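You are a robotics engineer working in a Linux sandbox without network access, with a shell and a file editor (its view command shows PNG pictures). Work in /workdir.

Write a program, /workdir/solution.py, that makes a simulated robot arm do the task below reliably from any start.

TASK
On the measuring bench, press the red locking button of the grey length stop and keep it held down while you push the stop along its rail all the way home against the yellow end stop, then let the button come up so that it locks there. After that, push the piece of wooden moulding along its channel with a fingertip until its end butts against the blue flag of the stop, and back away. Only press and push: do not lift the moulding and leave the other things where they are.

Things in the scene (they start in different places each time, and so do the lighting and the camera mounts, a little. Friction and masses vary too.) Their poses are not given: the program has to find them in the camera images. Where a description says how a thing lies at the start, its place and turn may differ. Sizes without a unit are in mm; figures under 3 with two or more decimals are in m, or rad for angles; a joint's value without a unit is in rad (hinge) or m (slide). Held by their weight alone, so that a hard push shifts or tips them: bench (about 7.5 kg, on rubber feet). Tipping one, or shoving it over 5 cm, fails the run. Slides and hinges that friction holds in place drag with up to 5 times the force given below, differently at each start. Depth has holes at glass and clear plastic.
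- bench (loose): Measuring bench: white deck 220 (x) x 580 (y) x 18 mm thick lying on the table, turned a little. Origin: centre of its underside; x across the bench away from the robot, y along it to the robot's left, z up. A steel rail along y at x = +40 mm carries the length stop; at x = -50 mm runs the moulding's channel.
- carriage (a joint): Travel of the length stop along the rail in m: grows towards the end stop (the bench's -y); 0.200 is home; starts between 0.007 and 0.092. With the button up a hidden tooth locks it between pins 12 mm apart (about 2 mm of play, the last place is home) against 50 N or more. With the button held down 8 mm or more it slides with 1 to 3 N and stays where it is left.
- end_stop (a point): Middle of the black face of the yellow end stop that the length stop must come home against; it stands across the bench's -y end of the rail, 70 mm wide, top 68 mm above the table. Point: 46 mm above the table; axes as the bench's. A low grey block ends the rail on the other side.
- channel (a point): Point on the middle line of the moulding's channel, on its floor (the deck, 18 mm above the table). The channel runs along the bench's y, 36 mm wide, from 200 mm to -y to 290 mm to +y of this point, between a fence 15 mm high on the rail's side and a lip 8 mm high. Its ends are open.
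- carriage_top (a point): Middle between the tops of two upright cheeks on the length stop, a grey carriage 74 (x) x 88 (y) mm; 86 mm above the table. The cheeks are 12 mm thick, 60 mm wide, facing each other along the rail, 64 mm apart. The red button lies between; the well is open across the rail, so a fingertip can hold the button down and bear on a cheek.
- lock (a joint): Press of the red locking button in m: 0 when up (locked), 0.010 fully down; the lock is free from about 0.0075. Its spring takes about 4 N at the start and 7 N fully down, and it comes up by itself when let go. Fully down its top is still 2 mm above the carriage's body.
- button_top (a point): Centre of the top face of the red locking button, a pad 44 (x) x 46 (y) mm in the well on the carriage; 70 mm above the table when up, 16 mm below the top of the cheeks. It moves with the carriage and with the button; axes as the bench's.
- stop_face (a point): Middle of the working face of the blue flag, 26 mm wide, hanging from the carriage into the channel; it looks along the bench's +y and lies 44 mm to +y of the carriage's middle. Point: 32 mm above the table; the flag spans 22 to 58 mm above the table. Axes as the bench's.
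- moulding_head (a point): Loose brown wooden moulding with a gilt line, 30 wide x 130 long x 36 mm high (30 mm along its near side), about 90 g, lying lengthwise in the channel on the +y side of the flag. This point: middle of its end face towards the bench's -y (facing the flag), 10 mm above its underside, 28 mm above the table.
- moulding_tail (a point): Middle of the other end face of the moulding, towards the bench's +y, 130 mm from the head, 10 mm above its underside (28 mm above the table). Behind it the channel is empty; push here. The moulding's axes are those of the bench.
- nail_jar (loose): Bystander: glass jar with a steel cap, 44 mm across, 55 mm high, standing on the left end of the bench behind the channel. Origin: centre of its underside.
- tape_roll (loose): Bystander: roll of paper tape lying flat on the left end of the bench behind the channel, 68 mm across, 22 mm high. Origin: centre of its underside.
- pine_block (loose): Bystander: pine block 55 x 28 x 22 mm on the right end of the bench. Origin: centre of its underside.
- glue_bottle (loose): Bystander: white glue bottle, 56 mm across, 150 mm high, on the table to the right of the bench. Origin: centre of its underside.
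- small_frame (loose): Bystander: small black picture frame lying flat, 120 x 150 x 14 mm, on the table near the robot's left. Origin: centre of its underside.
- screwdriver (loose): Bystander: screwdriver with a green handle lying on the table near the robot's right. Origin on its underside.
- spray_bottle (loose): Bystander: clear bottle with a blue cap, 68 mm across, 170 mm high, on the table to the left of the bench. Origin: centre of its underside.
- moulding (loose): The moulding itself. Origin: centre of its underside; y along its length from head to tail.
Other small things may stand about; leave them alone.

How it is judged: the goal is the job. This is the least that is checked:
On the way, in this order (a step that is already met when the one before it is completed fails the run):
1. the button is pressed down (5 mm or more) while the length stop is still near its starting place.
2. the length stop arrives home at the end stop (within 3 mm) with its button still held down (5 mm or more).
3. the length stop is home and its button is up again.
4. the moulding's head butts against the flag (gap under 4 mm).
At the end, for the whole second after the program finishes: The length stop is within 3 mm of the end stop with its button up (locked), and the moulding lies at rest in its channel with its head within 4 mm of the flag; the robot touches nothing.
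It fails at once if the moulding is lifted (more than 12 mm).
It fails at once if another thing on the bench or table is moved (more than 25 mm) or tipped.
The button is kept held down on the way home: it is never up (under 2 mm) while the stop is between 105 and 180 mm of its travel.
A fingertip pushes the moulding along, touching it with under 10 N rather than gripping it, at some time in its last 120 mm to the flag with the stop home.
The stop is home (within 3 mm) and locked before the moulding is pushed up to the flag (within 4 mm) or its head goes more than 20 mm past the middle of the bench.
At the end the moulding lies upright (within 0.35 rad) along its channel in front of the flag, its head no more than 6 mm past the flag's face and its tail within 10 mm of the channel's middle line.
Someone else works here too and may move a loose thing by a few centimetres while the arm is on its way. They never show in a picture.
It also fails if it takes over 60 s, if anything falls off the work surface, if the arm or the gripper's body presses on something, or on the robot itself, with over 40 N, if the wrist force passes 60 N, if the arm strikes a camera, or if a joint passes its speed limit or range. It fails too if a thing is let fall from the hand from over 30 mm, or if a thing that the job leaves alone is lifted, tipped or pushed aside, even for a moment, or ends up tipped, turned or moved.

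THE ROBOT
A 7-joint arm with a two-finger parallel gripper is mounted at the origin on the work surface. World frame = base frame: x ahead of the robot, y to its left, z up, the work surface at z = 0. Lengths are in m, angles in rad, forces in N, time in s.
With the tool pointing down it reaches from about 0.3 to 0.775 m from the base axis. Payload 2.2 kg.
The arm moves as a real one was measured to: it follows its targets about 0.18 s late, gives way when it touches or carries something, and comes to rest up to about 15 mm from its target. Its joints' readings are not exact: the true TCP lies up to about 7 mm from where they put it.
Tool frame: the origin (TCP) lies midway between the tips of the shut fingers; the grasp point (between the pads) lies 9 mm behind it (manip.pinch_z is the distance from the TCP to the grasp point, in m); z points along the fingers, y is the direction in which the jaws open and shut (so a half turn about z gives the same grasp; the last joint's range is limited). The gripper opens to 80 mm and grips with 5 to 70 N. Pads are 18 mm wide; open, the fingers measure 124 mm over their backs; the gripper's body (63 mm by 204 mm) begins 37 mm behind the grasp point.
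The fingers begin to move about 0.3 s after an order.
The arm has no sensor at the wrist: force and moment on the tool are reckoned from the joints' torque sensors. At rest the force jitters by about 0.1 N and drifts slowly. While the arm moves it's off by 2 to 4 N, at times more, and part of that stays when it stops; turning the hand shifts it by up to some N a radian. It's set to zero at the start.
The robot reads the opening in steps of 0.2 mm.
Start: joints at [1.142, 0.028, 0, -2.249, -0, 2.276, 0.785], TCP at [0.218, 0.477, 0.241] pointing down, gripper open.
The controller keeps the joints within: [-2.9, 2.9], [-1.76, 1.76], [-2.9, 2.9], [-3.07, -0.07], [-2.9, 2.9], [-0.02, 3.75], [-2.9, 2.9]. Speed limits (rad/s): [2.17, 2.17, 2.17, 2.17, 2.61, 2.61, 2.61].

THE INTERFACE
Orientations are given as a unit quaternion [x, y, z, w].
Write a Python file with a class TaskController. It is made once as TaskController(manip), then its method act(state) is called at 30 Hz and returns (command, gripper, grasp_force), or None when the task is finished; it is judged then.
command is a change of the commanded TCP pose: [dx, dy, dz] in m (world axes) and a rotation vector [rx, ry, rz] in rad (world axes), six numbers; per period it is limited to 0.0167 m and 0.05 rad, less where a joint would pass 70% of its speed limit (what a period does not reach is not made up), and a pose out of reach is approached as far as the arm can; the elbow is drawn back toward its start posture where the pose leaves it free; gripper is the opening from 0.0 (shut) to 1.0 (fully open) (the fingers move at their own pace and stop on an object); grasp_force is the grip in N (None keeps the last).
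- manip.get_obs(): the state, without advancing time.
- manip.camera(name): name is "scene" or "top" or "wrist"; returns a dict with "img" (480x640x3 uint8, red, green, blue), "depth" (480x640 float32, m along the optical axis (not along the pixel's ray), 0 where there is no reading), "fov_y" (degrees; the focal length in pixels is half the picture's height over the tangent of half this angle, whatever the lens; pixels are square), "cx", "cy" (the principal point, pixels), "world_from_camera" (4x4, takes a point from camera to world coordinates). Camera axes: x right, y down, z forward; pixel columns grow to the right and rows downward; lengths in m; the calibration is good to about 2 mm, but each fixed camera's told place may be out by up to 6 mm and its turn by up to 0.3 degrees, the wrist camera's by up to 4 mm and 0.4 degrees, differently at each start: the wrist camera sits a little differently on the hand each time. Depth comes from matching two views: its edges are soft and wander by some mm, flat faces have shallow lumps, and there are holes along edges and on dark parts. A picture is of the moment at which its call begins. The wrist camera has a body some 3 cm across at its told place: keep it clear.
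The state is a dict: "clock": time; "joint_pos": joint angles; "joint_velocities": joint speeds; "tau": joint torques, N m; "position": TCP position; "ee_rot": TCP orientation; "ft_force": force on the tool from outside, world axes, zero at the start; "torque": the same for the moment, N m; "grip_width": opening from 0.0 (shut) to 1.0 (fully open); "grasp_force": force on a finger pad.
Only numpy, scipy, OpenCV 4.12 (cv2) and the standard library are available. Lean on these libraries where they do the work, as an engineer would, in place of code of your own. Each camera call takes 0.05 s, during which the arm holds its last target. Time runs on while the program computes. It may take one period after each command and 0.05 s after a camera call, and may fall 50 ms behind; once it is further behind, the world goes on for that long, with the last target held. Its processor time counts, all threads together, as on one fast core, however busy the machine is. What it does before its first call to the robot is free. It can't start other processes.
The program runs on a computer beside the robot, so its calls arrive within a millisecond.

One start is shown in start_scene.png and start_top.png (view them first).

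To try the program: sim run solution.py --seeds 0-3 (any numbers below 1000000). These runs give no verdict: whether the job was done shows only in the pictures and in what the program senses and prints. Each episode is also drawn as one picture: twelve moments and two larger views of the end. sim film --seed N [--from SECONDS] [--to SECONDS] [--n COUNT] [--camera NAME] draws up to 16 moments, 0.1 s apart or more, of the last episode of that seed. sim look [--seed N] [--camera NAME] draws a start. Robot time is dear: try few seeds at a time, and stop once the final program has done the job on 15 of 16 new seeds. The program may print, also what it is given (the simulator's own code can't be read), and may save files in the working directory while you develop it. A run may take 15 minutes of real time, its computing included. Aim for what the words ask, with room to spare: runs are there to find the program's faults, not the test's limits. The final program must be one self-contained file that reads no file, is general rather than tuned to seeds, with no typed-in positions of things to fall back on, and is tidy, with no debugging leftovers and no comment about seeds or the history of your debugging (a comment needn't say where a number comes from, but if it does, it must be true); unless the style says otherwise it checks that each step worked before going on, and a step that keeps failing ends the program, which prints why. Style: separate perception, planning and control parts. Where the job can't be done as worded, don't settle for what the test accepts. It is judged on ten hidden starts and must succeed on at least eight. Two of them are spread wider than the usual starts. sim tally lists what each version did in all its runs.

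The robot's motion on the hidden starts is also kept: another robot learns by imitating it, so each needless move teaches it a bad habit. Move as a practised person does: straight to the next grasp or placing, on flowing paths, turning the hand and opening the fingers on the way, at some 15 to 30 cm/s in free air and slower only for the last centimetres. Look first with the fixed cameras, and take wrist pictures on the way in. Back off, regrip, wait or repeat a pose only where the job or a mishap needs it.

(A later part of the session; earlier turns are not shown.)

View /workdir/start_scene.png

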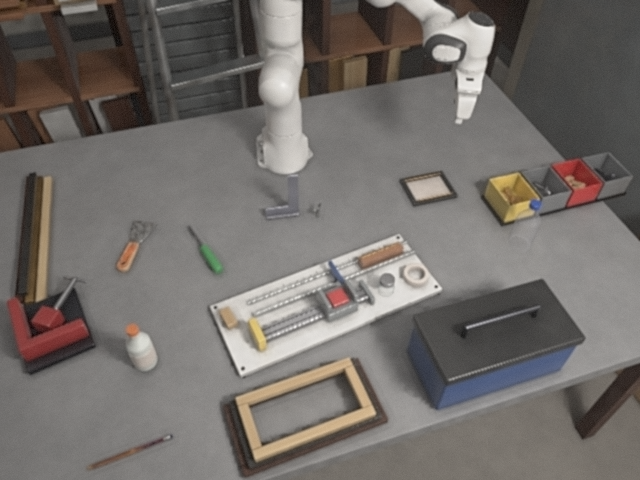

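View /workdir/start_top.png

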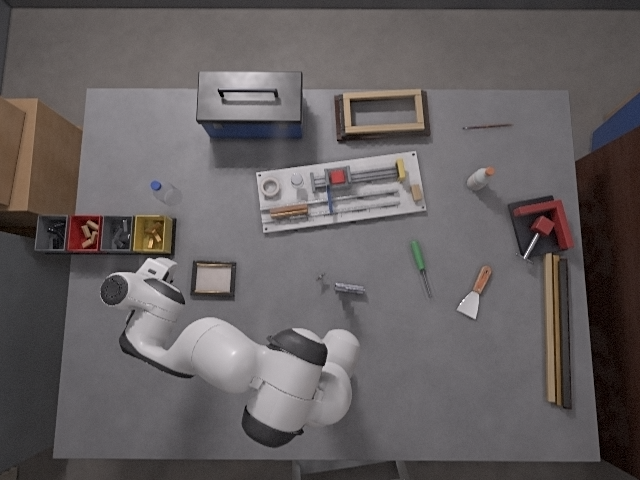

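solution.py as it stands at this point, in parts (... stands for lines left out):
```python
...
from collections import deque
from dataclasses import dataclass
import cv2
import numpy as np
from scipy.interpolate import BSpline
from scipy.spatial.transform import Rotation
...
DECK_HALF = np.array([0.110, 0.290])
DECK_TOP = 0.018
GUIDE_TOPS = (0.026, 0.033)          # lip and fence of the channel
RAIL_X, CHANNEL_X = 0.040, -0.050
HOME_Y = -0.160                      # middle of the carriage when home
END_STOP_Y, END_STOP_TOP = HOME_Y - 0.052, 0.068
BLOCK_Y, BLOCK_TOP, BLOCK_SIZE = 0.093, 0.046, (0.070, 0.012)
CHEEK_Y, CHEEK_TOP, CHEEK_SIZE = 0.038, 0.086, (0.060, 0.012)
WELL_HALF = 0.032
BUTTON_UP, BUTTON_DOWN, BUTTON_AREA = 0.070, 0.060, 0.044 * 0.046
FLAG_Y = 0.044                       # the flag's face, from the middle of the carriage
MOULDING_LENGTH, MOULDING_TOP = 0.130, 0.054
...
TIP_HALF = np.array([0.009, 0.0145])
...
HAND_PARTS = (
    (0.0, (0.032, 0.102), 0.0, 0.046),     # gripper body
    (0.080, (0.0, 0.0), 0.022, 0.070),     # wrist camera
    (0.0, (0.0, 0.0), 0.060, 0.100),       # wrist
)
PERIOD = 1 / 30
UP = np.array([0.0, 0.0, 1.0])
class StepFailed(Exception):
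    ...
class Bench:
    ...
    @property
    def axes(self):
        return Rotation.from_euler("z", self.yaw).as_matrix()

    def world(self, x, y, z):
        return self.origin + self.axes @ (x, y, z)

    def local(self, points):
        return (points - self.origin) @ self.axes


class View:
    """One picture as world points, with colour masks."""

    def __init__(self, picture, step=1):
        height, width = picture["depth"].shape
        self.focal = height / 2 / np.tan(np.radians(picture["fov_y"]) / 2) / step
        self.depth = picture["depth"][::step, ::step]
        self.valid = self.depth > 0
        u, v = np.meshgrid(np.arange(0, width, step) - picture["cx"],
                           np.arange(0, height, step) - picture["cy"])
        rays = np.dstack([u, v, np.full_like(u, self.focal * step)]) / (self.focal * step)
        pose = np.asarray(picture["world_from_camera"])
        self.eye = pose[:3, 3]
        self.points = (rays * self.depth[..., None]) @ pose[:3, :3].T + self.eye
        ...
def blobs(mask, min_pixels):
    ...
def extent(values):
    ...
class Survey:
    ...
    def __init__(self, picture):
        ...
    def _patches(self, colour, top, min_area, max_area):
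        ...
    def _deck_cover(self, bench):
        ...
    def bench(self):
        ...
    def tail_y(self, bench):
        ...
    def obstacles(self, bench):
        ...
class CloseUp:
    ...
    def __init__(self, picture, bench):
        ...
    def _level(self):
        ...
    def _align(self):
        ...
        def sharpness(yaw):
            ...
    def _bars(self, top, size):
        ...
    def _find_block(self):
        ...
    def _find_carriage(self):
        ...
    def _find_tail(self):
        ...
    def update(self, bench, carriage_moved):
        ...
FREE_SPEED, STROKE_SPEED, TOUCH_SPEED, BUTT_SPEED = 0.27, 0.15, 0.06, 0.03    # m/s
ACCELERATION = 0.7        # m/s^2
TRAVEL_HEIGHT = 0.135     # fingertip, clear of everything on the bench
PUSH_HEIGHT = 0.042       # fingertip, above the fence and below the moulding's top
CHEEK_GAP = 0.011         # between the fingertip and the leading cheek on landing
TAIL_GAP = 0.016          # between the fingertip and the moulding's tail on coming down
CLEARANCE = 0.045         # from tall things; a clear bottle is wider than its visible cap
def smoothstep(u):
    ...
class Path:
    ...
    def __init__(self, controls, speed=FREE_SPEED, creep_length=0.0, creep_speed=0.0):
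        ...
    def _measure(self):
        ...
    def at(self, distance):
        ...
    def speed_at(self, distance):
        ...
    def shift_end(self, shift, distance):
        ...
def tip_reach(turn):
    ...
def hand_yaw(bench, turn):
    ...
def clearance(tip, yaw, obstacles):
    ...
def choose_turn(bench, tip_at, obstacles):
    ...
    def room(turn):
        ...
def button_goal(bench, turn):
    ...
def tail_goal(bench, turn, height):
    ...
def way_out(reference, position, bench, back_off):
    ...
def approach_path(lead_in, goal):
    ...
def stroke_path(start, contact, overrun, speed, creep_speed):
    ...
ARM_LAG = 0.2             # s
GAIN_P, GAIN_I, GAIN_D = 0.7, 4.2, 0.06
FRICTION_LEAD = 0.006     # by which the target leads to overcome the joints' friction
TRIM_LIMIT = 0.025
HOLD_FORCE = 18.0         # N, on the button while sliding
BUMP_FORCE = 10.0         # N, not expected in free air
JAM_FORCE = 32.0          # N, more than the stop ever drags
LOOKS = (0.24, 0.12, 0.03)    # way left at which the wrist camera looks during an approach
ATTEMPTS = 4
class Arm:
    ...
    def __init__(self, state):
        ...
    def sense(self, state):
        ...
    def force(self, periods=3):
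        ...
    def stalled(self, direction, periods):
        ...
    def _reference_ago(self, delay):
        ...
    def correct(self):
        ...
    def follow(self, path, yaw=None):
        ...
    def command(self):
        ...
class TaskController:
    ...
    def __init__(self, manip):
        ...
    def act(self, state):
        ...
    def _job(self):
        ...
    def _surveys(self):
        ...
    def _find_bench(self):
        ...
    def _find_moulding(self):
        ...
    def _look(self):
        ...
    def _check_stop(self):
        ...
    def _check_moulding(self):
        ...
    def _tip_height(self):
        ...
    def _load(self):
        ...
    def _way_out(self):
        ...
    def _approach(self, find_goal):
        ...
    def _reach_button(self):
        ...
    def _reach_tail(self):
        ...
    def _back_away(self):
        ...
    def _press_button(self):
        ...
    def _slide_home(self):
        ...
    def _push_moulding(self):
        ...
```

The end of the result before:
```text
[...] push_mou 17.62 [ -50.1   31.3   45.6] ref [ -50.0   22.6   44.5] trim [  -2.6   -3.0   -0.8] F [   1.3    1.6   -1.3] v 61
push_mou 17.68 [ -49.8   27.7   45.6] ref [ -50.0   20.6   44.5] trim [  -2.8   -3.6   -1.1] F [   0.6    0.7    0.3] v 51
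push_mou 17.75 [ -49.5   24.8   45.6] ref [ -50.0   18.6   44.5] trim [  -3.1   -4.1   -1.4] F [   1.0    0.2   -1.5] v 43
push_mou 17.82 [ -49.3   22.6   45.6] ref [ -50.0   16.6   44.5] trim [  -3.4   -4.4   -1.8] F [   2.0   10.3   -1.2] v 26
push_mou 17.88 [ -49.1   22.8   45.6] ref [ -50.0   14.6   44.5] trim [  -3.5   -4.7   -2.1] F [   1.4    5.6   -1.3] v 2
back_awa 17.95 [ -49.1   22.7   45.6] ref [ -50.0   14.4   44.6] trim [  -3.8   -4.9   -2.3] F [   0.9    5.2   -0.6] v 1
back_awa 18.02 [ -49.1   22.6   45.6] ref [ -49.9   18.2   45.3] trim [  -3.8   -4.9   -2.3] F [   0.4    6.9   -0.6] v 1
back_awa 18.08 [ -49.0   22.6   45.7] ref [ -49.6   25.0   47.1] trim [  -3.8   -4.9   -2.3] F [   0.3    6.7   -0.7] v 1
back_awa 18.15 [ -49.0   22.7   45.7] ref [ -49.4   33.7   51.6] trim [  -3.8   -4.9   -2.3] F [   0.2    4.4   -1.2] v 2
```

```bash
cd /workdir; sed -n '285,760p' solution.py; awk 'length>110' solution.py
```

```text
            bench.carriage_y = bench.local(self.carriage)[1]
        if self.tail is not None:
            bench.tail_y = bench.local(self.tail)[1]


# ======================================================================================
# Planning
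# ======================================================================================

FREE_SPEED, STROKE_SPEED, TOUCH_SPEED, BUTT_SPEED = 0.27, 0.15, 0.06, 0.03    # m/s
ACCELERATION = 0.7        # m/s^2
TRAVEL_HEIGHT = 0.135     # fingertip, clear of everything on the bench
PUSH_HEIGHT = 0.042       # fingertip, above the fence and below the moulding's top
CHEEK_GAP = 0.011         # between the fingertip and the leading cheek on landing
TAIL_GAP = 0.016          # between the fingertip and the moulding's tail on coming down
CLEARANCE = 0.045         # from tall things; a clear bottle is wider than its visible cap


def smoothstep(u):
    u = np.clip(u, 0.0, 1.0)
    return u * u * (3 - 2 * u)


class Path:
    """A smooth curve guided by control points, with a speed limit along it.

    The last `creep_length` is taken at `creep_speed`; without one the path ends at rest.
    """

    def __init__(self, controls, speed=FREE_SPEED, creep_length=0.0, creep_speed=0.0):
        degree = min(2, len(controls) - 1)
        knots = np.pad(np.linspace(0, 1, len(controls) - degree + 1), degree, mode="edge")
        self.points = BSpline(knots, np.array(controls), degree)(np.linspace(0, 1, 300))
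        self.speed, self.creep_length, self.creep_speed = speed, creep_length, creep_speed
        self._measure()

    def _measure(self):
        steps = np.diff(self.points, axis=0)
        lengths = np.linalg.norm(steps, axis=1) + 1e-9
        self.arc = np.append(0.0, np.cumsum(lengths))
        self.length = self.arc[-1]
        bends = np.linalg.norm(np.diff(steps / lengths[:, None], axis=0), axis=1)
        curvature = np.pad(bends / lengths[1:], 1) + 1e-6
        limit = np.clip(np.sqrt(ACCELERATION / curvature), 0.04, self.speed)
        limit[self.arc >= self.length - self.creep_length] = self.creep_speed
        braking = limit ** 2 + 2 * ACCELERATION * self.arc
        braking = np.minimum.accumulate(braking[::-1])[::-1] - 2 * ACCELERATION * self.arc
        self.limit = np.sqrt(np.maximum(braking, 0.01 ** 2))

    def at(self, distance):
        return np.array([np.interp(distance, self.arc, axis) for axis in self.points.T])

    def speed_at(self, distance):
        return np.interp(distance, self.arc, self.limit)

    def shift_end(self, shift, distance):
        """Bend the part beyond `distance` so that the path's end moves by `shift`."""
        span = max(self.length - self.creep_length - 0.015 - distance, 0.02)
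        self.points += smoothstep((self.arc - distance) / span)[:, None] * shift
        self._measure()


def tip_reach(turn):
    """How far the fingertip reaches along the bench from the TCP at a turn of the hand."""
    return TIP_HALF @ np.abs([np.cos(turn), np.sin(turn)])


def hand_yaw(bench, turn):
    """With no turn the jaws lie across the bench and the camera trails the push."""
    return bench.yaw + np.pi / 2 + turn


def clearance(tip, yaw, obstacles):
    """Least level distance from the hand to the obstacles that reach up to it."""
    offsets = (obstacles - tip) @ Rotation.from_euler("z", yaw).as_matrix()
    least = np.inf
    for centre, half, rounding, height in HAND_PARTS:
        near = offsets[offsets[:, 2] > height - 0.012, :2] - (centre, 0.0)
        distances = np.linalg.norm(np.maximum(np.abs(near) - half, 0.0), axis=1)
        least = min(least, distances.min(initial=np.inf) - rounding)
    return least


def choose_turn(bench, tip_at, obstacles):
    """The least turn of the hand that keeps it clear at `tip_at(turn)`, or else the clearest."""
    def room(turn):
        return min(clearance(tip_at(turn), hand_yaw(bench, turn), obstacles), CLEARANCE)

    return max(np.radians([0, -15, 15, -30, 30, -45, 45, -60, 60]), key=room)


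def button_goal(bench, turn):
    """On the button, near the cheek that the finger will bear on."""
    offset = min(tip_reach(turn) + CHEEK_GAP - WELL_HALF, 0.0)
    return bench.world(RAIL_X, bench.carriage_y + offset, BUTTON_UP + 0.004)


def tail_goal(bench, turn, height):
    """Over the channel, just behind the moulding."""
    return bench.world(CHANNEL_X, bench.tail_y + tip_reach(turn) + TAIL_GAP, height)


def way_out(reference, position, bench, back_off):
    """Control points that unload a contact, `back_off` along the bench, and rise clear."""
    free = position + back_off * bench.axes[:, 1]
    free[2] = max(position[2], reference[2]) + 0.003
    top = np.append(free[:2], bench.origin[2] + TRAVEL_HEIGHT)
    if free[2] > top[2] - 0.01:
        return [reference]
    return [reference, free, (free + top) / 2, top]


def approach_path(lead_in, goal):
    """From the `lead_in` control points over the bench and down onto `goal` from above."""
    controls = list(lead_in)
    over = goal + 0.06 * UP
    span = over - controls[-1]
    bend = span * min(0.1 / max(np.linalg.norm(span), 1e-6), 0.3)
    if len(controls) > 1:
        controls.append(controls[-1] + bend)
    controls += [over - bend, over, goal + 0.015 * UP, goal]
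    return Path(controls, creep_length=0.015, creep_speed=TOUCH_SPEED)


def stroke_path(start, contact, overrun, speed, creep_speed):
    """Straight to an expected contact, then slowly on past it."""
    direction = (contact - start) / np.linalg.norm(contact - start)
    return Path([start, contact + overrun * direction], speed, overrun, creep_speed)


# ======================================================================================
# Control
# ======================================================================================

ARM_LAG = 0.2             # s
GAIN_P, GAIN_I, GAIN_D = 0.7, 4.2, 0.06
FRICTION_LEAD = 0.006     # by which the target leads to overcome the joints' friction
TRIM_LIMIT = 0.025
HOLD_FORCE = 18.0         # N, on the button while sliding
BUMP_FORCE = 10.0         # N, not expected in free air
JAM_FORCE = 32.0          # N, more than the stop ever drags
LOOKS = (0.24, 0.12, 0.03)    # way left at which the wrist camera looks during an approach
ATTEMPTS = 4


class Arm:
    """Leads the soft arm along a reference and keeps track of what it feels.

    The target sent is `reference + trim`; the trim makes up for friction and sag.
    """

    def __init__(self, state):
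        self.reference = np.array(state["position"])
        self.trim = np.zeros(3)
        self.error, self.steering, self.corrected_at = np.zeros(3), np.zeros(3), -np.inf
        self.speed = 0.0
        self.sent_position = self.reference.copy()
        self.sent_rotation = Rotation.from_quat(state["ee_rot"])
        tool_x = self.sent_rotation.apply([1, 0, 0])
        self.yaw = np.arctan2(tool_x[1], tool_x[0])
        self.history = deque(maxlen=30)
        self.forces = deque(maxlen=30)
        self.positions = deque(maxlen=30)

    def sense(self, state):
        self.clock = state["clock"]
        self.position = np.array(state["position"])
        self.positions.append(self.position)
        self.forces.append(state["ft_force"])
        self.history.append(np.append(self.clock, self.reference))

    def force(self, periods=3):
        return np.mean(list(self.forces)[-periods:], axis=0)

    def stalled(self, direction, periods):
        """Whether the TCP has made next to no way in `direction` over the last periods."""
        return (self.position - list(self.positions)[-periods - 1]) @ direction < 0.0006

    def _reference_ago(self, delay):
        times, *axes = np.transpose(self.history)
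        return np.array([np.interp(self.clock - delay, times, axis) for axis in axes])

    def correct(self):
        """Steer out the error across the direction of travel; along it the arm stays soft."""
        due = self._reference_ago(ARM_LAG)
        heading = self._reference_ago(ARM_LAG - 3 * PERIOD) - due
        heading /= np.linalg.norm(heading) + 1e-9
        error = due - self.position
        error -= heading * (error @ heading)

        # An incremental PID, so that it can pause and resume without a jump.
        elapsed = self.clock - self.corrected_at
        resumed = not 0.0 < elapsed < 0.2
        rate = np.zeros(3) if resumed else (error - self.error) / elapsed
        steering = GAIN_P * error + GAIN_D * rate
        change = GAIN_I * PERIOD * error + (0.0 if resumed else steering - self.steering)
        change += 3.0 * PERIOD * (FRICTION_LEAD - self.trim @ heading) * heading
        self.trim = np.clip(self.trim + change, -TRIM_LIMIT, TRIM_LIMIT)
        self.error, self.steering, self.corrected_at = error, steering, self.clock

    def follow(self, path, yaw=None):
        """Advance the reference along `path`, yielding the distance covered once a period."""
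        start_yaw, distance = self.yaw, 0.0
        turn_length = 0.8 * path.length
        while distance < path.length:
            self.speed = min(self.speed + ACCELERATION * PERIOD, path.speed_at(distance))
            distance += self.speed * PERIOD
            self.reference = path.at(distance)
            if yaw is not None:
                wanted = start_yaw + (yaw - start_yaw) * smoothstep(distance / turn_length)
                self.yaw += np.clip(wanted - self.yaw, -0.04, 0.04)
            yield distance

    def command(self):
        position = self.reference + self.trim
        rotation = Rotation.from_euler("xz", [np.pi, self.yaw])
        change = np.append(position - self.sent_position, (rotation * self.sent_rotation.inv()).as_rotvec())
        self.sent_position, self.sent_rotation = position, rotation
        return change


class TaskController:
    """Runs the job as a generator that yields once per control period."""

    def __init__(self, manip):
        self.manip = manip
        self.arm = None
        self.bench = None
        self.obstacles = None
        self.turn = 0.0
        self.rest_force = np.zeros(3)   # what the force reads with nothing touched
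        self.tip_offset = 0.0           # error of the wrist camera's heights, felt on the button
        self.back_off = 0.0             # how far along the bench to leave the present contact
        self.carriage_moved = False     # since it was last seen
        self.stop_locked = False
        self.job = self._job()

    def act(self, state):
        if self.arm is None:
            self.arm = Arm(state)
        self.arm.sense(state)
        try:
            next(self.job)
        except StopIteration:
            return None
        return self.arm.command(), 0.0, 20.0

    def _job(self):
        for _ in range(ATTEMPTS):
            try:
                if self.bench is None:
                    self._find_bench()
                if not self.stop_locked:
                    yield from self._reach_button()
                    yield from self._press_button()
                    yield from self._slide_home()
                yield from self._reach_tail()
                yield from self._push_moulding()
                yield from self._back_away()
                self._check_moulding()
                print("Done: the stop is locked at home and the moulding lies against its flag.")
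                return
            except StepFailed as failure:
                print(f"Step failed at {self.arm.clock:.1f} s: {failure}.")
                self.arm.speed = 0.0
        if self.bench is not None:
            yield from self._back_away()
        print(f"Giving up after {ATTEMPTS} failed attempts.")

    # ---- Looking and checking --------------------------------------------------------

    def _surveys(self):
        return (Survey(self.manip.camera(name)) for name in ("top", "scene"))

    def _find_bench(self):
        for survey in self._surveys():
            self.bench = survey.bench()
            if self.bench is not None:
                self.obstacles = survey.obstacles(self.bench)
                return
        raise StepFailed("the fixed cameras do not show the bench")

    def _find_moulding(self):
        for survey in self._surveys():
            tail_y = survey.tail_y(self.bench)
            if tail_y is not None:
                self.bench.tail_y = tail_y
                self.obstacles = survey.obstacles(self.bench)
                return
        if self.bench.tail_y is None:
            raise StepFailed("the moulding is not to be seen in its channel")

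    def _look(self):
        close_up = CloseUp(self.manip.camera("wrist"), self.bench)
        close_up.update(self.bench, self.carriage_moved)
        if close_up.carriage is not None:
            self.carriage_moved = False
        return close_up

    def _check_stop(self):
        close_up = self._look()
        if close_up.carriage is None:
            raise StepFailed("the length stop is not to be seen after letting it go")
        # The next locking place is 12 mm from home.
        if self.bench.carriage_y - HOME_Y > 0.006:
            raise StepFailed(f"the stop is {1000 * (self.bench.carriage_y - HOME_Y):.0f} mm short of home")
        if close_up.button_height < BUTTON_UP - 0.002:
            raise StepFailed("the button has not come up")
        self.stop_locked = True

    def _check_moulding(self):
        if self._look().tail is None:
            raise StepFailed("the moulding is not to be seen after pushing it")
        gap = self.bench.tail_y - MOULDING_LENGTH - (HOME_Y + FLAG_Y)
        if gap > 0.0025:
            raise StepFailed(f"the moulding is {1000 * gap:.0f} mm short of the flag")

    def _tip_height(self):
        return self.bench.local(self.arm.position)[2] - self.tip_offset

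    def _load(self):
        """The force on the finger in the bench's axes."""
        return (self.arm.force() - self.rest_force) @ self.bench.axes

    # ---- Moving through free air -----------------------------------------------------

    def _way_out(self):
        points = way_out(self.arm.reference, self.arm.position, self.bench, self.back_off)
        self.back_off = 0.0
        return points

    def _approach(self, find_goal):
        """Fly to a goal, looking on the way and bending the path to where it is now seen."""
        arm = self.arm
        for _ in range(ATTEMPTS):
            goal = find_goal()
            lead_in = self._way_out()
            path = approach_path(lead_in, goal)
            unloaded = 0.08 if len(lead_in) > 1 else 0.0
            looks = [left for left in LOOKS if left < path.length]
            for distance in arm.follow(path, hand_yaw(self.bench, self.turn)):
                if distance > unloaded:
                    arm.correct()
                    self.rest_force += 0.06 * (arm.force() - self.rest_force)
                    if np.linalg.norm(self._load()) > BUMP_FORCE:
                        raise StepFailed("the hand bumped into something")
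                if looks and path.length - distance < looks[0]:
                    looks.pop(0)
                    self._look()
                    shift = find_goal() - goal
                    if not looks and np.linalg.norm(shift) > 0.007:
                        break    # too late to bend the path: come in anew
                    path.shift_end(shift, distance)
                    goal = goal + shift
                yield
            else:
                self.rest_force = arm.force(6)
                return
            arm.speed = 0.0
        raise StepFailed("the goal keeps moving")

    def _reach_button(self):
        bench = self.bench
        self.turn = choose_turn(bench, lambda turn: button_goal(bench, turn) - 0.014 * UP, self.obstacles)
        yield from self._approach(lambda: button_goal(bench, self.turn))

    def _reach_tail(self):
        """Let the button come up, check the stop in passing and come down behind the moulding."""
        bench = self.bench
        self._find_moulding()
        height = PUSH_HEIGHT + self.tip_offset
        self.turn = choose_turn(bench, lambda turn: tail_goal(bench, turn, height), self.obstacles)
        for _ in self._approach(lambda: tail_goal(bench, self.turn, height)):
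            if not self.stop_locked and self._tip_height() > CHEEK_TOP + 0.005:
                self._check_stop()
            yield

    def _back_away(self):
        points = self._way_out()
        if len(points) > 1:
            yield from self.arm.follow(Path(points))

    # ---- Working in contact ----------------------------------------------------------

    def _press_button(self):
        """Go on down until the button bottoms out."""
        arm = self.arm
        bottom = arm.reference - 0.014 * UP
        for _ in arm.follow(stroke_path(arm.reference, bottom, 0.04, TOUCH_SPEED, TOUCH_SPEED)):
            yield
            if self._load()[2] > HOLD_FORCE - 6 and arm.stalled(-UP, 2):
                break
        else:
            raise StepFailed("the finger felt no button")
        offset = self.bench.local(arm.position)[2] - BUTTON_DOWN
        if abs(offset) > 0.009:
            raise StepFailed(f"the finger stopped {1000 * offset:.0f} mm above the button's lowest place")
        self.tip_offset = offset

    def _slide_home(self):
        """Push the stop along the rail with the button held until it stands against the end stop."""
        arm, bench = self.arm, self.bench
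        across, along = bench.axes[:, 0], bench.axes[:, 1]
        travel = max(bench.carriage_y - HOME_Y, 0.001)
        start = arm.position
        home = arm.reference - travel * along
        free_trim = arm.trim.copy()
        drags = [0.0]
        self.carriage_moved = True
        self.back_off = -0.003      # go on leaning towards home while the button comes up
        arm.speed = 0.0
        try:
            for _ in arm.follow(stroke_path(arm.reference, home, 0.11, STROKE_SPEED, TOUCH_SPEED)):
                side_force, drag, hold = self._load()
                side_error = (start - arm.position) @ across
                arm.trim += PERIOD * (0.002 * (hold - HOLD_FORCE) * UP
                                      + (0.001 * side_force + 2.0 * side_error) * across)
                yield
                near_home = (start - arm.position) @ along > travel - 0.005
                if not arm.stalled(-along, 4):
                    drags.append(drag)
                elif near_home and drag > max(np.median(drags), 4.0) + 7.0:
                    return
                if drag > JAM_FORCE:
                    raise StepFailed("the stop jams on its rail")
            raise StepFailed("the finger felt no end stop")
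        finally:
            arm.reference = arm.reference + arm.trim - free_trim
            arm.trim = free_trim

    def _push_moulding(self):
        """Push the moulding's tail along the channel until the finger is stopped."""
        arm, bench = self.arm, self.bench
        along = bench.axes[:, 1]
        stroke = max(bench.tail_y - MOULDING_LENGTH - HOME_Y - FLAG_Y, 0.0) + TAIL_GAP
        near_flag = arm.reference - (stroke - 0.008) * along
        start_time = arm.clock
        # The push reverses the flight here, and with it the friction that the trim makes up for.
        reversal = deque([-1.6 * arm.trim / 8] * 8)
        for distance in arm.follow(stroke_path(arm.reference, near_flag, 0.05, STROKE_SPEED, BUTT_SPEED)):
            if distance < TAIL_GAP:
                arm.speed = min(arm.speed, TOUCH_SPEED)
            if reversal:
                arm.trim += reversal.pop()
            arm.correct()
            yield
            if self._load()[2] > BUMP_FORCE:
                raise StepFailed("the finger came down on something")
            rise = (arm.force() - np.median(arm.forces, axis=0)) @ along
            held_back = arm.clock > start_time + 0.6 and (arm.position - arm.reference) @ along > 0.004
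            if held_back and (rise > 8.0 or arm.stalled(-along, 4 if rise > 2.5 else 7)):
                break
        self.back_off = 0.02
        arm.speed = 0.0
```

```bash
cd /workdir; python3 - <<'E'
s=open('solution.py').read()
def rep(a,b):
    global s
    assert s.count(a)==1,(a,s.count(a)); s=s.replace(a,b)
rep("CHEEK_GAP = 0.011 ","PRESS_DEPTH = 0.014       # from where the approach ends to the button's lowest place\nCHEEK_GAP = 0.011 ")
rep("BUTTON_UP + 0.004)","BUTTON_DOWN + PRESS_DEPTH)")
rep('"""On the button, near','"""Just over the button, near')
rep('''        self.turn = choose_turn(bench, lambda turn: button_goal(bench, turn) - 0.014 * UP, self.obstacles)
''','''        self.turn = choose_turn(bench, lambda turn: button_goal(bench, turn) - PRESS_DEPTH * UP,
                                self.obstacles)
''')
rep("arm.reference - 0.014 * UP","arm.reference - PRESS_DEPTH * UP")
rep('''        # The push reverses the flight here, and with it the friction that the trim makes up for.
        reversal = deque([-1.6 * arm.trim / 8] * 8)
''','''        # The push runs opposite to the flight, so most of the friction that the trim makes
        # up for changes sign: swing the trim over in the first few periods.
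        reversal = [-0.2 * arm.trim] * 8
''')
rep('''    def local(self, points):
        return (points - self.origin) @ self.axes
''','''    def local(self, points):
        return (points - self.origin) @ self.axes

    @property
    def home_gap(self):
        """From the length stop to the end stop."""
        return self.carriage_y - HOME_Y

    @property
    def flag_gap(self):
        """From the moulding's head to the flag of a stop that is home."""
        return self.tail_y - MOULDING_LENGTH - (HOME_Y + FLAG_Y)
''')
rep('''        if self.bench.carriage_y - HOME_Y > 0.006:
            raise StepFailed(f"the stop is {1000 * (self.bench.carriage_y - HOME_Y):.0f} mm short of home")
''','''        if self.bench.home_gap > 0.005:
            raise StepFailed(f"the stop is {1000 * self.bench.home_gap:.0f} mm short of home")
''')
rep('''        gap = self.bench.tail_y - MOULDING_LENGTH - (HOME_Y + FLAG_Y)
        if gap > 0.0025:
            raise StepFailed(f"the moulding is {1000 * gap:.0f} mm short of the flag")
''','''        if self.bench.flag_gap > 0.0025:
            raise StepFailed(f"the moulding is {1000 * self.bench.flag_gap:.0f} mm short of the flag")
''')
rep("max(bench.carriage_y - HOME_Y, 0.001)","max(bench.home_gap, 0.001)")
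rep("max(bench.tail_y - MOULDING_LENGTH - HOME_Y - FLAG_Y, 0.0)","max(bench.flag_gap, 0.0)")
rep('''                print("Done: the stop is locked at home and the moulding lies against its flag.")
''','''                print(f"Done: the stop is locked {1000 * self.bench.home_gap:.1f} mm from home and "
                      f"the moulding lies {1000 * self.bench.flag_gap:.1f} mm from its flag.")
''')
rep("                side_force, drag, hold = self._load()\n","                # Keep the holding force, give way to side loads and stay over the button.\n                side_force, drag, hold = self._load()\n")
open('solution.py','w').write(s)
E
sim run solution.py --seeds 100-107
```

```text
seed 100: ran (13.53 s)
  peaks (forces smoothed over 0.04 s; joint_speed as a share of its limit): {'wrist_N': 26.27, 'joint_speed': 0.29}
  printed:
    Done: the stop is locked -1.1 mm from home and the moulding lies -0.4 mm from its flag.
seed 101: ran (13.8 s)
  peaks (forces smoothed over 0.04 s; joint_speed as a share of its limit): {'wrist_N': 25.64, 'joint_speed': 0.35}
  printed:
    Done: the stop is locked -1.0 mm from home and the moulding lies -0.7 mm from its flag.
seed 102: ran (12.93 s)
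  peaks (forces smoothed over 0.04 s; joint_speed as a share of its limit): {'wrist_N': 27.17, 'joint_speed': 0.34}
  printed:
    Done: the stop is locked -1.4 mm from home and the moulding lies -0.9 mm from its flag.
seed 103: ran (13.4 s)
  peaks (forces smoothed over 0.04 s; joint_speed as a share of its limit): {'wrist_N': 25.99, 'joint_speed': 0.38}
  printed:
    Done: the stop is locked -1.7 mm from home and the moulding lies -1.2 mm from its flag.
seed 104: ran (13.23 s)
  peaks (forces smoothed over 0.04 s; joint_speed as a share of its limit): {'wrist_N': 26.42, 'joint_speed': 0.3}
  printed:
    Done: the stop is locked -0.5 mm from home and the moulding lies 0.2 mm from its flag.
seed 105: ran (13.67 s)
  peaks (forces smoothed over 0.04 s; joint_speed as a share of its limit): {'wrist_N': 26.01, 'joint_speed': 0.5}
  printed:
    Done: the stop is locked 0.3 mm from home and the moulding lies -0.1 mm from its flag.
seed 106: ran (13.5 s)
  peaks (forces smoothed over 0.04 s; joint_speed as a share of its limit): {'wrist_N': 24.72, 'joint_speed': 0.35}
  printed:
    Done: the stop is locked -1.6 mm from home and the moulding lies -0.7 mm from its flag.
seed 107: ran (12.97 s)
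  peaks (forces smoothed over 0.04 s; joint_speed as a share of its limit): {'wrist_N': 25.3, 'joint_speed': 0.38}
  printed:
    Done: the stop is locked -1.8 mm from home and the moulding lies -0.9 mm from its flag.
seed 100 drawn, picture: /workdir/pics/film_33_100.png
seed 101 drawn, picture: /workdir/pics/film_33_101.png
seed 102 drawn, picture: /workdir/pics/film_33_102.png
seed 103 drawn, picture: /workdir/pics/film_33_103.png
seed 104 drawn, picture: /workdir/pics/film_33_104.png
seed 105 drawn, picture: /workdir/pics/film_33_105.png
seed 106 drawn, picture: /workdir/pics/film_33_106.png
seed 107 drawn, picture: /workdir/pics/film_33_107.png
8 run
```

```bash
cd /workdir; sim run solution.py --seeds 108-115 | grep -v drawn; python3 - <<'E'
import cv2,glob,numpy as np
for name,r in(('a',range(100,108)),('b',range(108,116))):
    T=[]
    for s in r:
        im=cv2.imread(sorted(glob.glob(f'pics/film_*_{s}.png'))[-1]); b=im[675:]
        t=np.hstack([cv2.resize(b[:,:600],(400,300)),cv2.resize(b[100:280,720:1110],(650,300),interpolation=cv2.INTER_CUBIC)]); cv2.putText(t,str(s),(5,45),0,1,(0,255,255),2); T.append(t)
    cv2.imwrite(name+'.png',np.vstack([np.hstack(T[i:i+2]) for i in range(0,8,2)]))
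E
```

View /workdir/a.png

View /workdir/b.png

```text
seed 108: ran (13.43 s)
  peaks (forces smoothed over 0.04 s; joint_speed as a share of its limit): {'wrist_N': 23.77, 'joint_speed': 0.34}
  printed:
    Done: the stop is locked -1.1 mm from home and the moulding lies -1.0 mm from its flag.
seed 109: ran (13.53 s)
  peaks (forces smoothed over 0.04 s; joint_speed as a share of its limit): {'wrist_N': 27.13, 'joint_speed': 0.32}
  printed:
    Done: the stop is locked -1.3 mm from home and the moulding lies -1.1 mm from its flag.
seed 110: ran (13.33 s)
  peaks (forces smoothed over 0.04 s; joint_speed as a share of its limit): {'wrist_N': 25.54, 'joint_speed': 0.28}
  printed:
    Done: the stop is locked -1.3 mm from home and the moulding lies -0.2 mm from its flag.
seed 111: ran (13.07 s)
  peaks (forces smoothed over 0.04 s; joint_speed as a share of its limit): {'wrist_N': 26.87, 'joint_speed': 0.38}
  printed:
    Done: the stop is locked -1.6 mm from home and the moulding lies -1.0 mm from its flag.
seed 112: ran (13.53 s)
  peaks (forces smoothed over 0.04 s; joint_speed as a share of its limit): {'wrist_N': 26.44, 'joint_speed': 0.29}
  printed:
    Done: the stop is locked -1.3 mm from home and the moulding lies -0.5 mm from its flag.
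seed 113: ran (13.37 s)
  peaks (forces smoothed over 0.04 s; joint_speed as a share of its limit): {'wrist_N': 25.16, 'joint_speed': 0.37}
  printed:
    Done: the stop is locked -1.2 mm from home and the moulding lies -1.0 mm from its flag.
seed 114: ran (13.37 s)
  peaks (forces smoothed over 0.04 s; joint_speed as a share of its limit): {'wrist_N': 25.98, 'joint_speed': 0.38}
  printed:
    Done: the stop is locked -2.0 mm from home and the moulding lies -0.5 mm from its flag.
seed 115: ran (13.33 s)
  peaks (forces smoothed over 0.04 s; joint_speed as a share of its limit): {'wrist_N': 26.94, 'joint_speed': 0.38}
  printed:
    Done: the stop is locked -1.5 mm from home and the moulding lies -0.5 mm from its flag.
8 run
```

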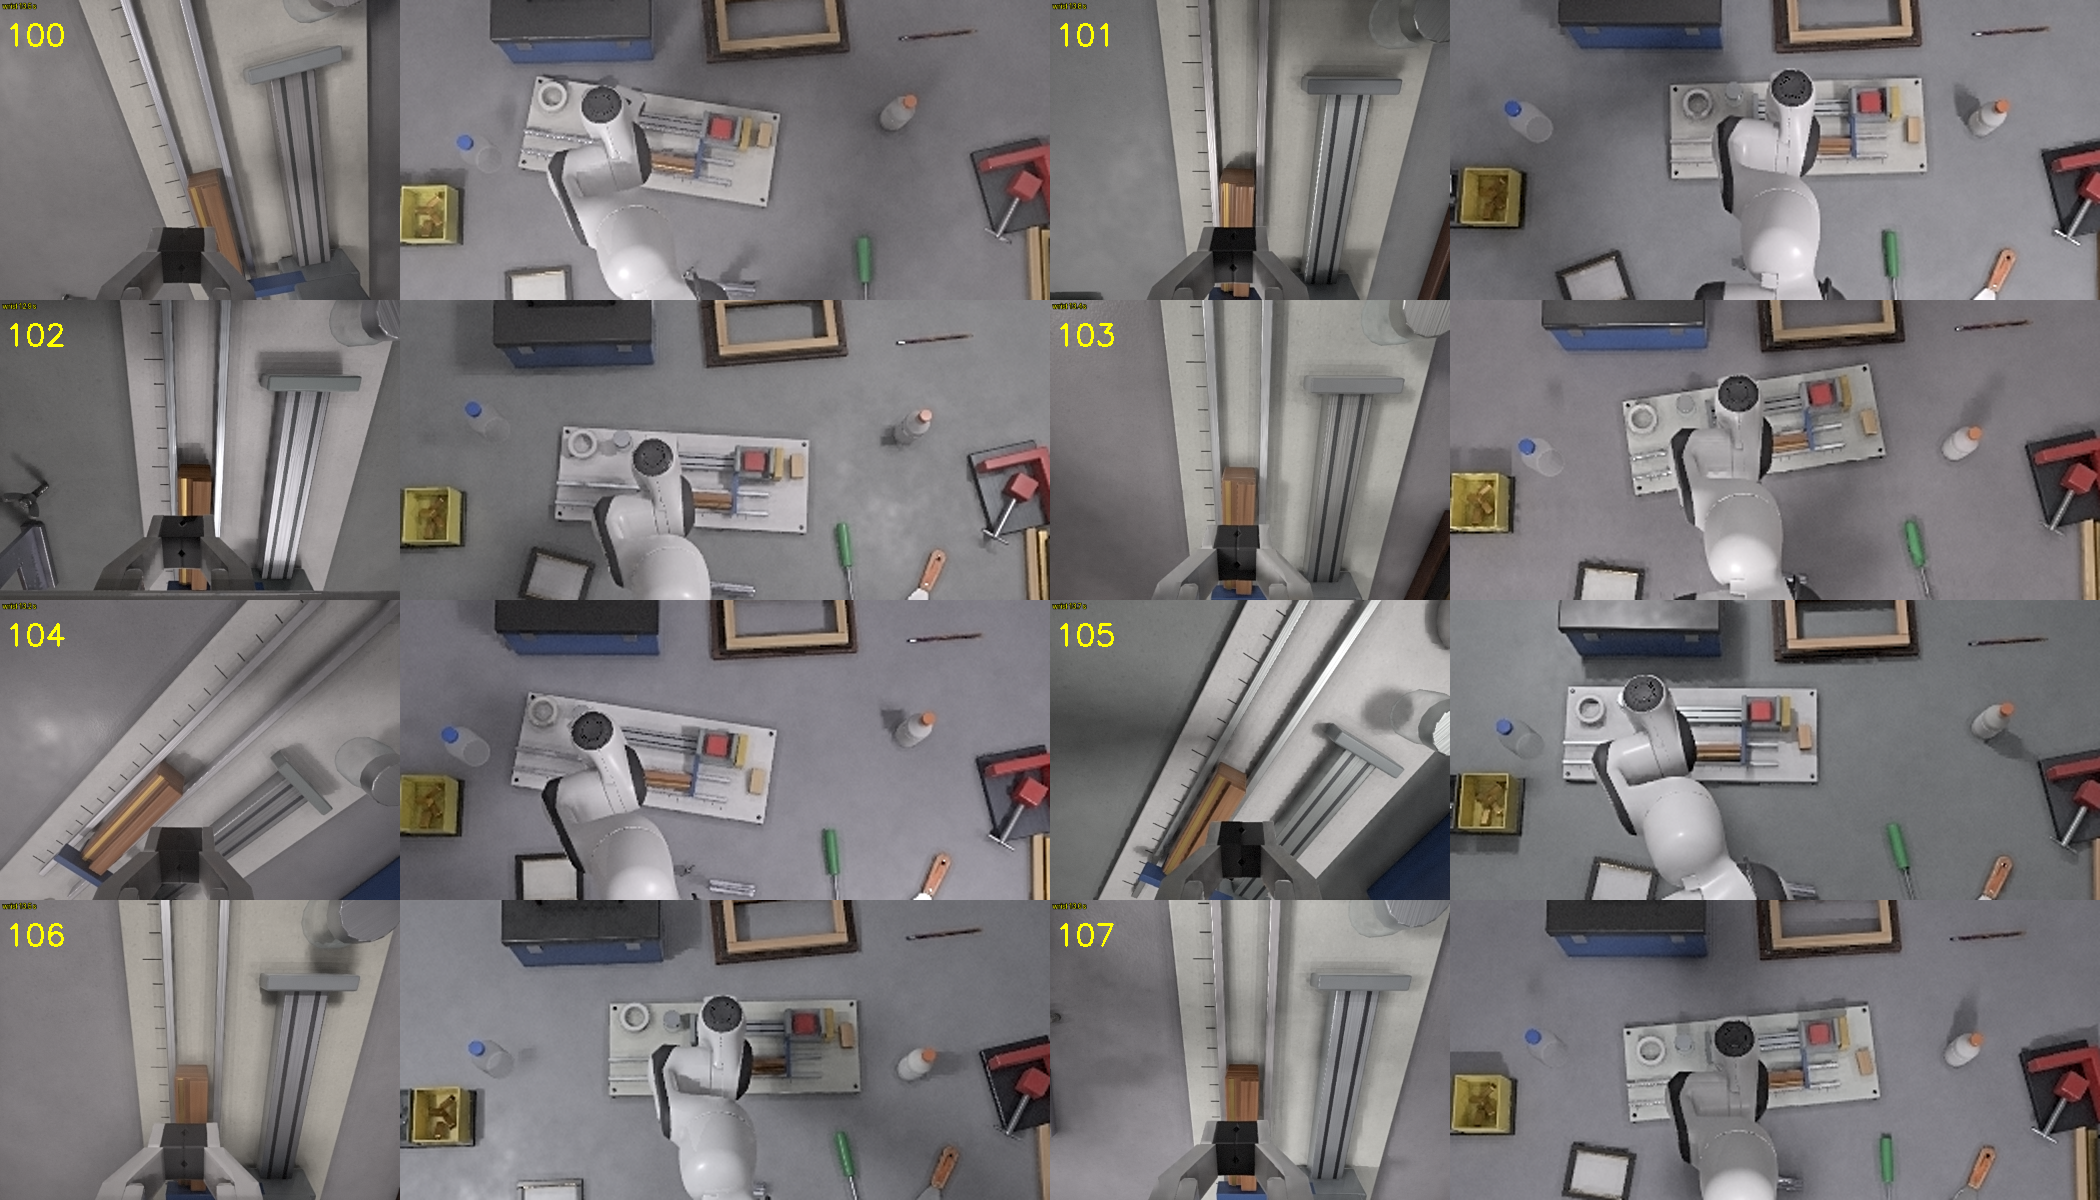

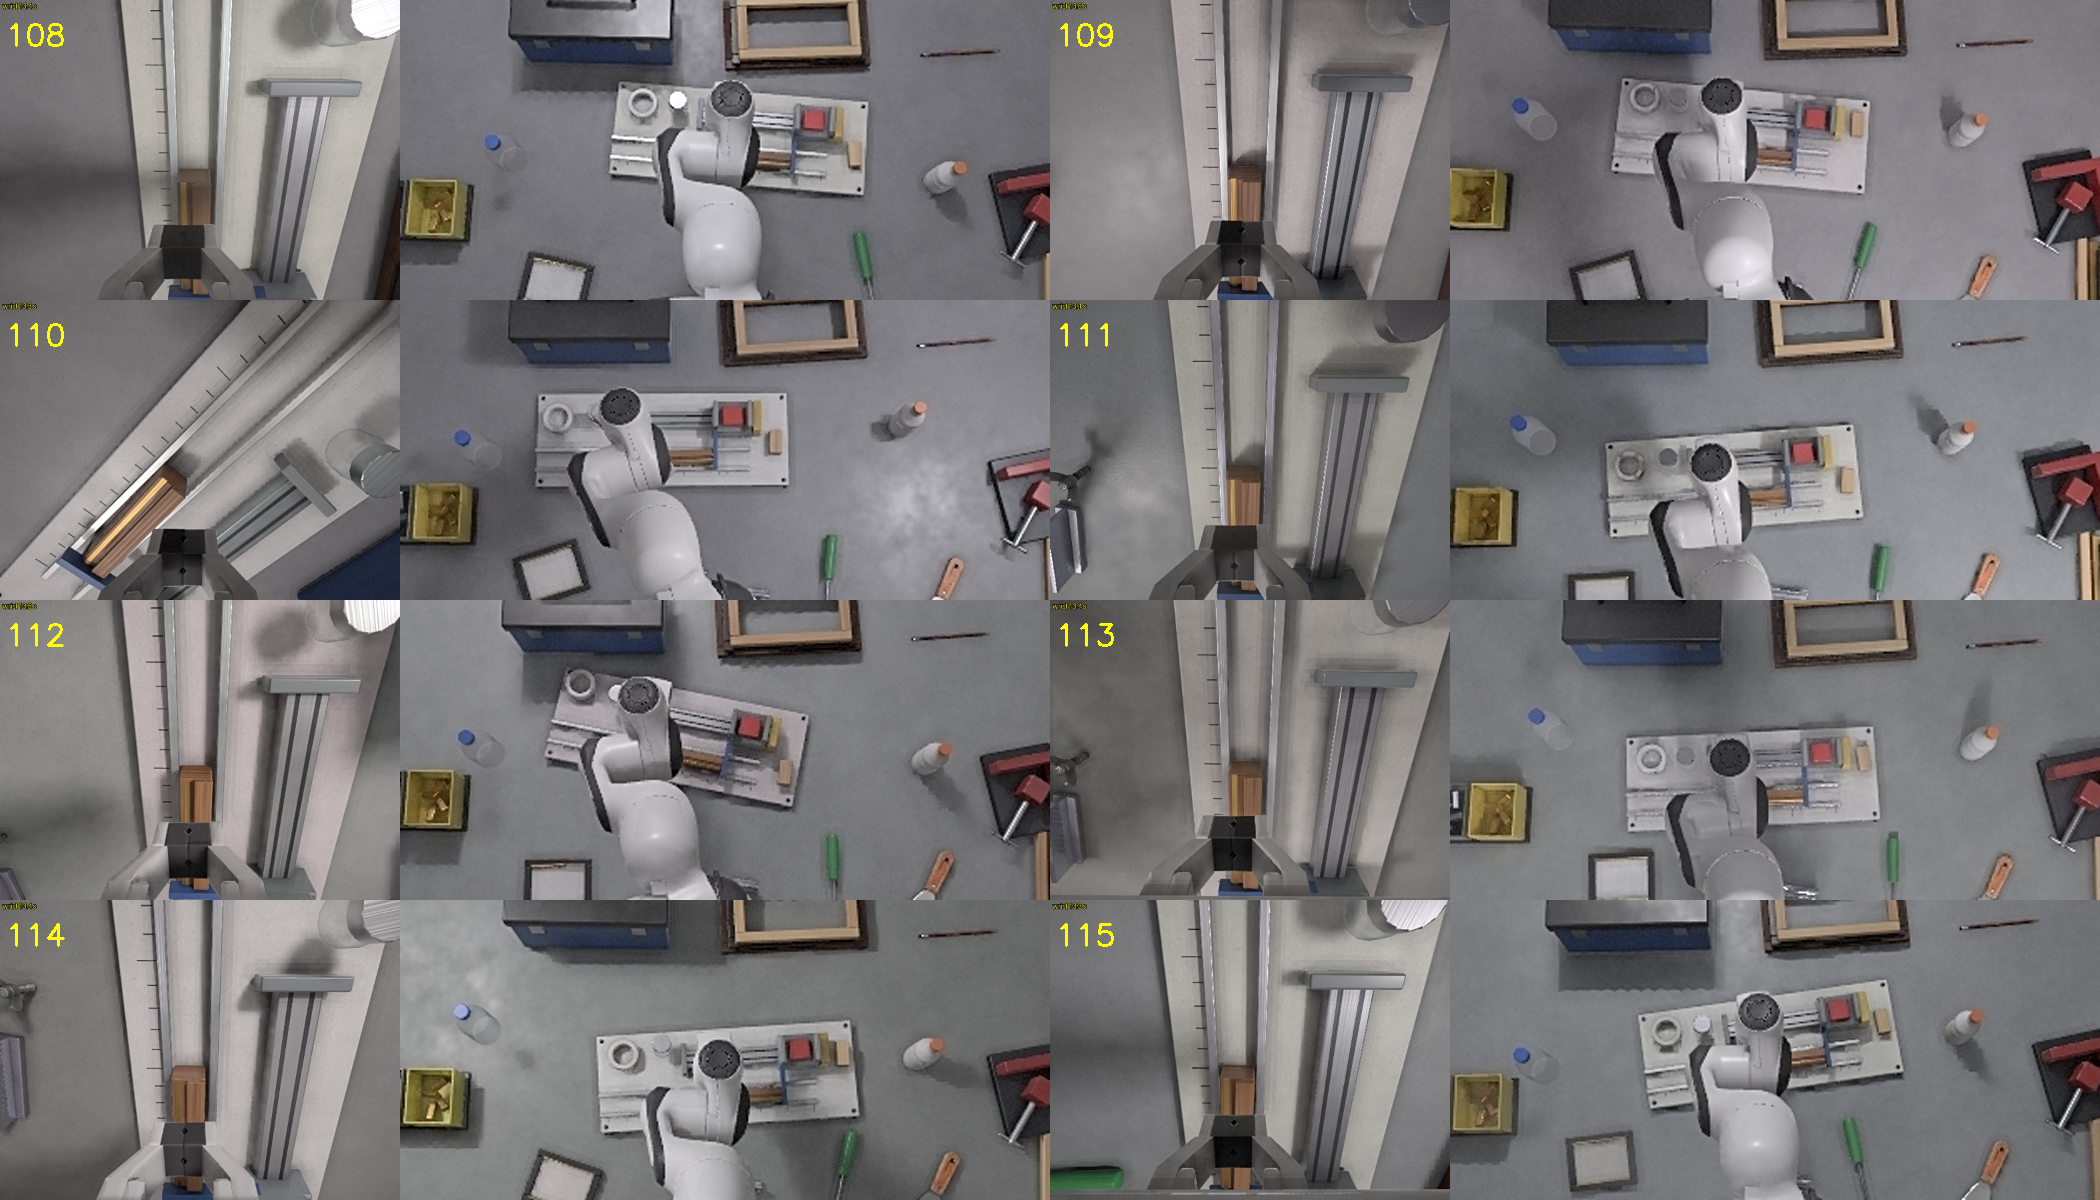

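```bash
cd /workdir; for s in 104 105 110; do sim film --seed $s --camera top --from 0 --to 13 --n 2; sim film --seed $s --camera scene --from 8.2 --to 10 --n 4; done; sim tally; ls -t pics | head -8
```

```text
picture: /workdir/pics/part_0_104.png
picture: /workdir/pics/part_1_104.png
picture: /workdir/pics/part_2_105.png
picture: /workdir/pics/part_3_105.png
picture: /workdir/pics/part_4_110.png
picture: /workdir/pics/part_5_110.png
version 1, cap.py: 6 runs, on seeds 0-5; peak wrist force 0 N, highest fall 0 mm, largest shift of a thing to be left alone 0 mm
version 2, ex.py: 1 runs, on seeds 0; peak wrist force 27 N, highest fall 0 mm, largest shift of a thing to be left alone 0 mm
version 3, dev.py: 2 runs, on seeds 0-1; peak wrist force 42 N, highest fall 0 mm, largest shift of a thing to be left alone 35 mm
version 4, dev.py: 3 runs, on seeds 0-2; peak wrist force 26 N, highest fall 0 mm, largest shift of a thing to be left alone 0 mm
version 5, dev.py: 3 runs, on seeds 3-5; peak wrist force 26 N, highest fall 0 mm, largest shift of a thing to be left alone 0 mm
version 6, dev.py: 2 runs, on seeds 0-1; peak wrist force 26 N, highest fall 0 mm, largest shift of a thing to be left alone 0 mm
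version 7, dev.py: 4 runs, on seeds 6-9; peak wrist force 27 N, highest fall 0 mm, largest shift of a thing to be left alone 0 mm
version 8, devf.py: 2 runs, on seeds 10-11; peak wrist force 1 N, highest fall 0 mm, largest shift of a thing to be left alone 0 mm
version 9, devf.py: 2 runs, on seeds 10-11; peak wrist force 28 N, highest fall 0 mm, largest shift of a thing to be left alone 0 mm
version 10, solution.py as it stands: 16 runs, on seeds 100-115; peak wrist force 27 N, highest fall 0 mm, largest shift of a thing to be left alone 0 mm
part_5_110.png
part_4_110.png
part_3_105.png
part_2_105.png
part_1_104.png
part_0_104.png
film_41_115.png
film_41_114.png
```

View /workdir/pics/part_3_105.png

```bash
cd /workdir; rm -rf data __pycache__ a.png b.png c.png o.txt cap.py ex.py pl.py t1.py t2.py t3.py ortho.py ident.py tune.py show.py dev*.py fault_tail.py; ls; grep -nE "open\(|seed|pickle" solution.py; wc -l solution.py
```

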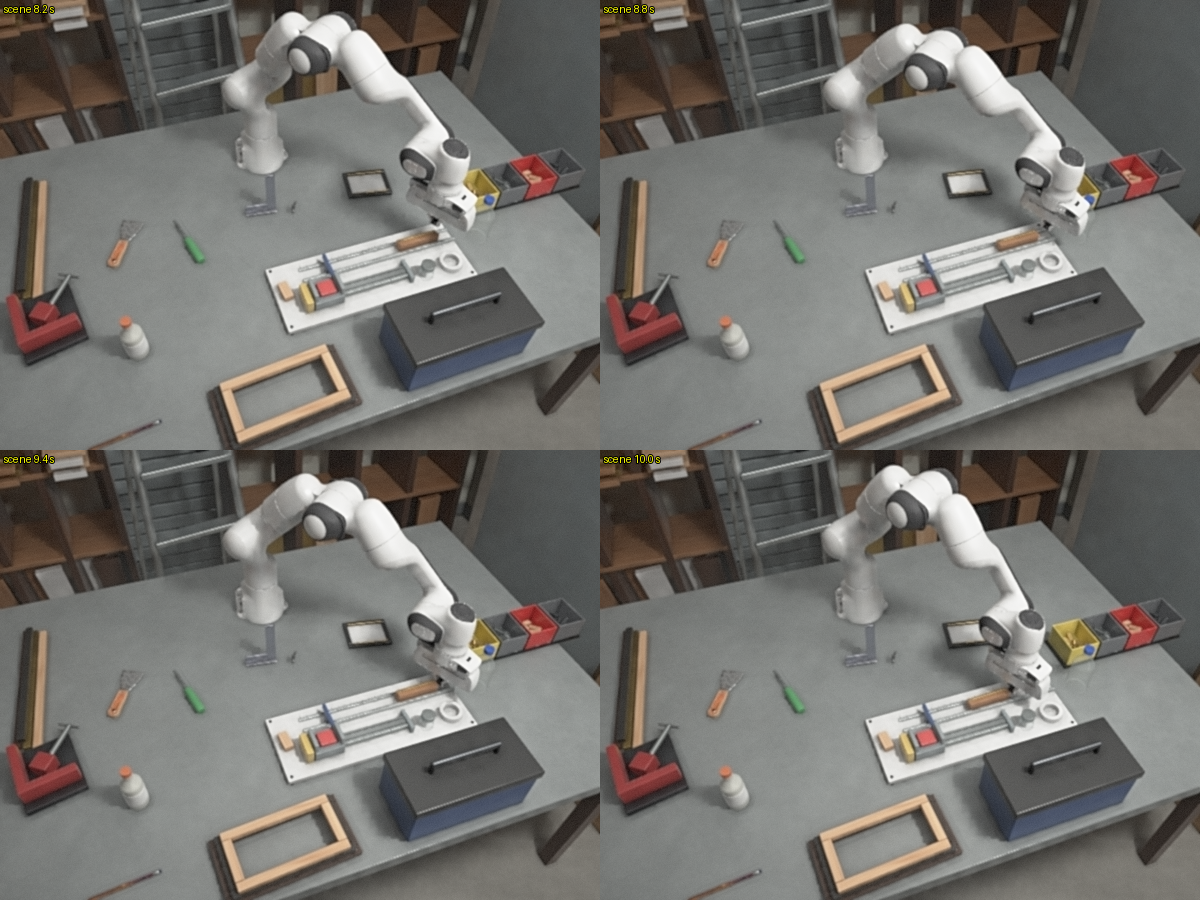

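```text
pics
solution.py
start_scene.png
start_top.png
752 solution.py
```

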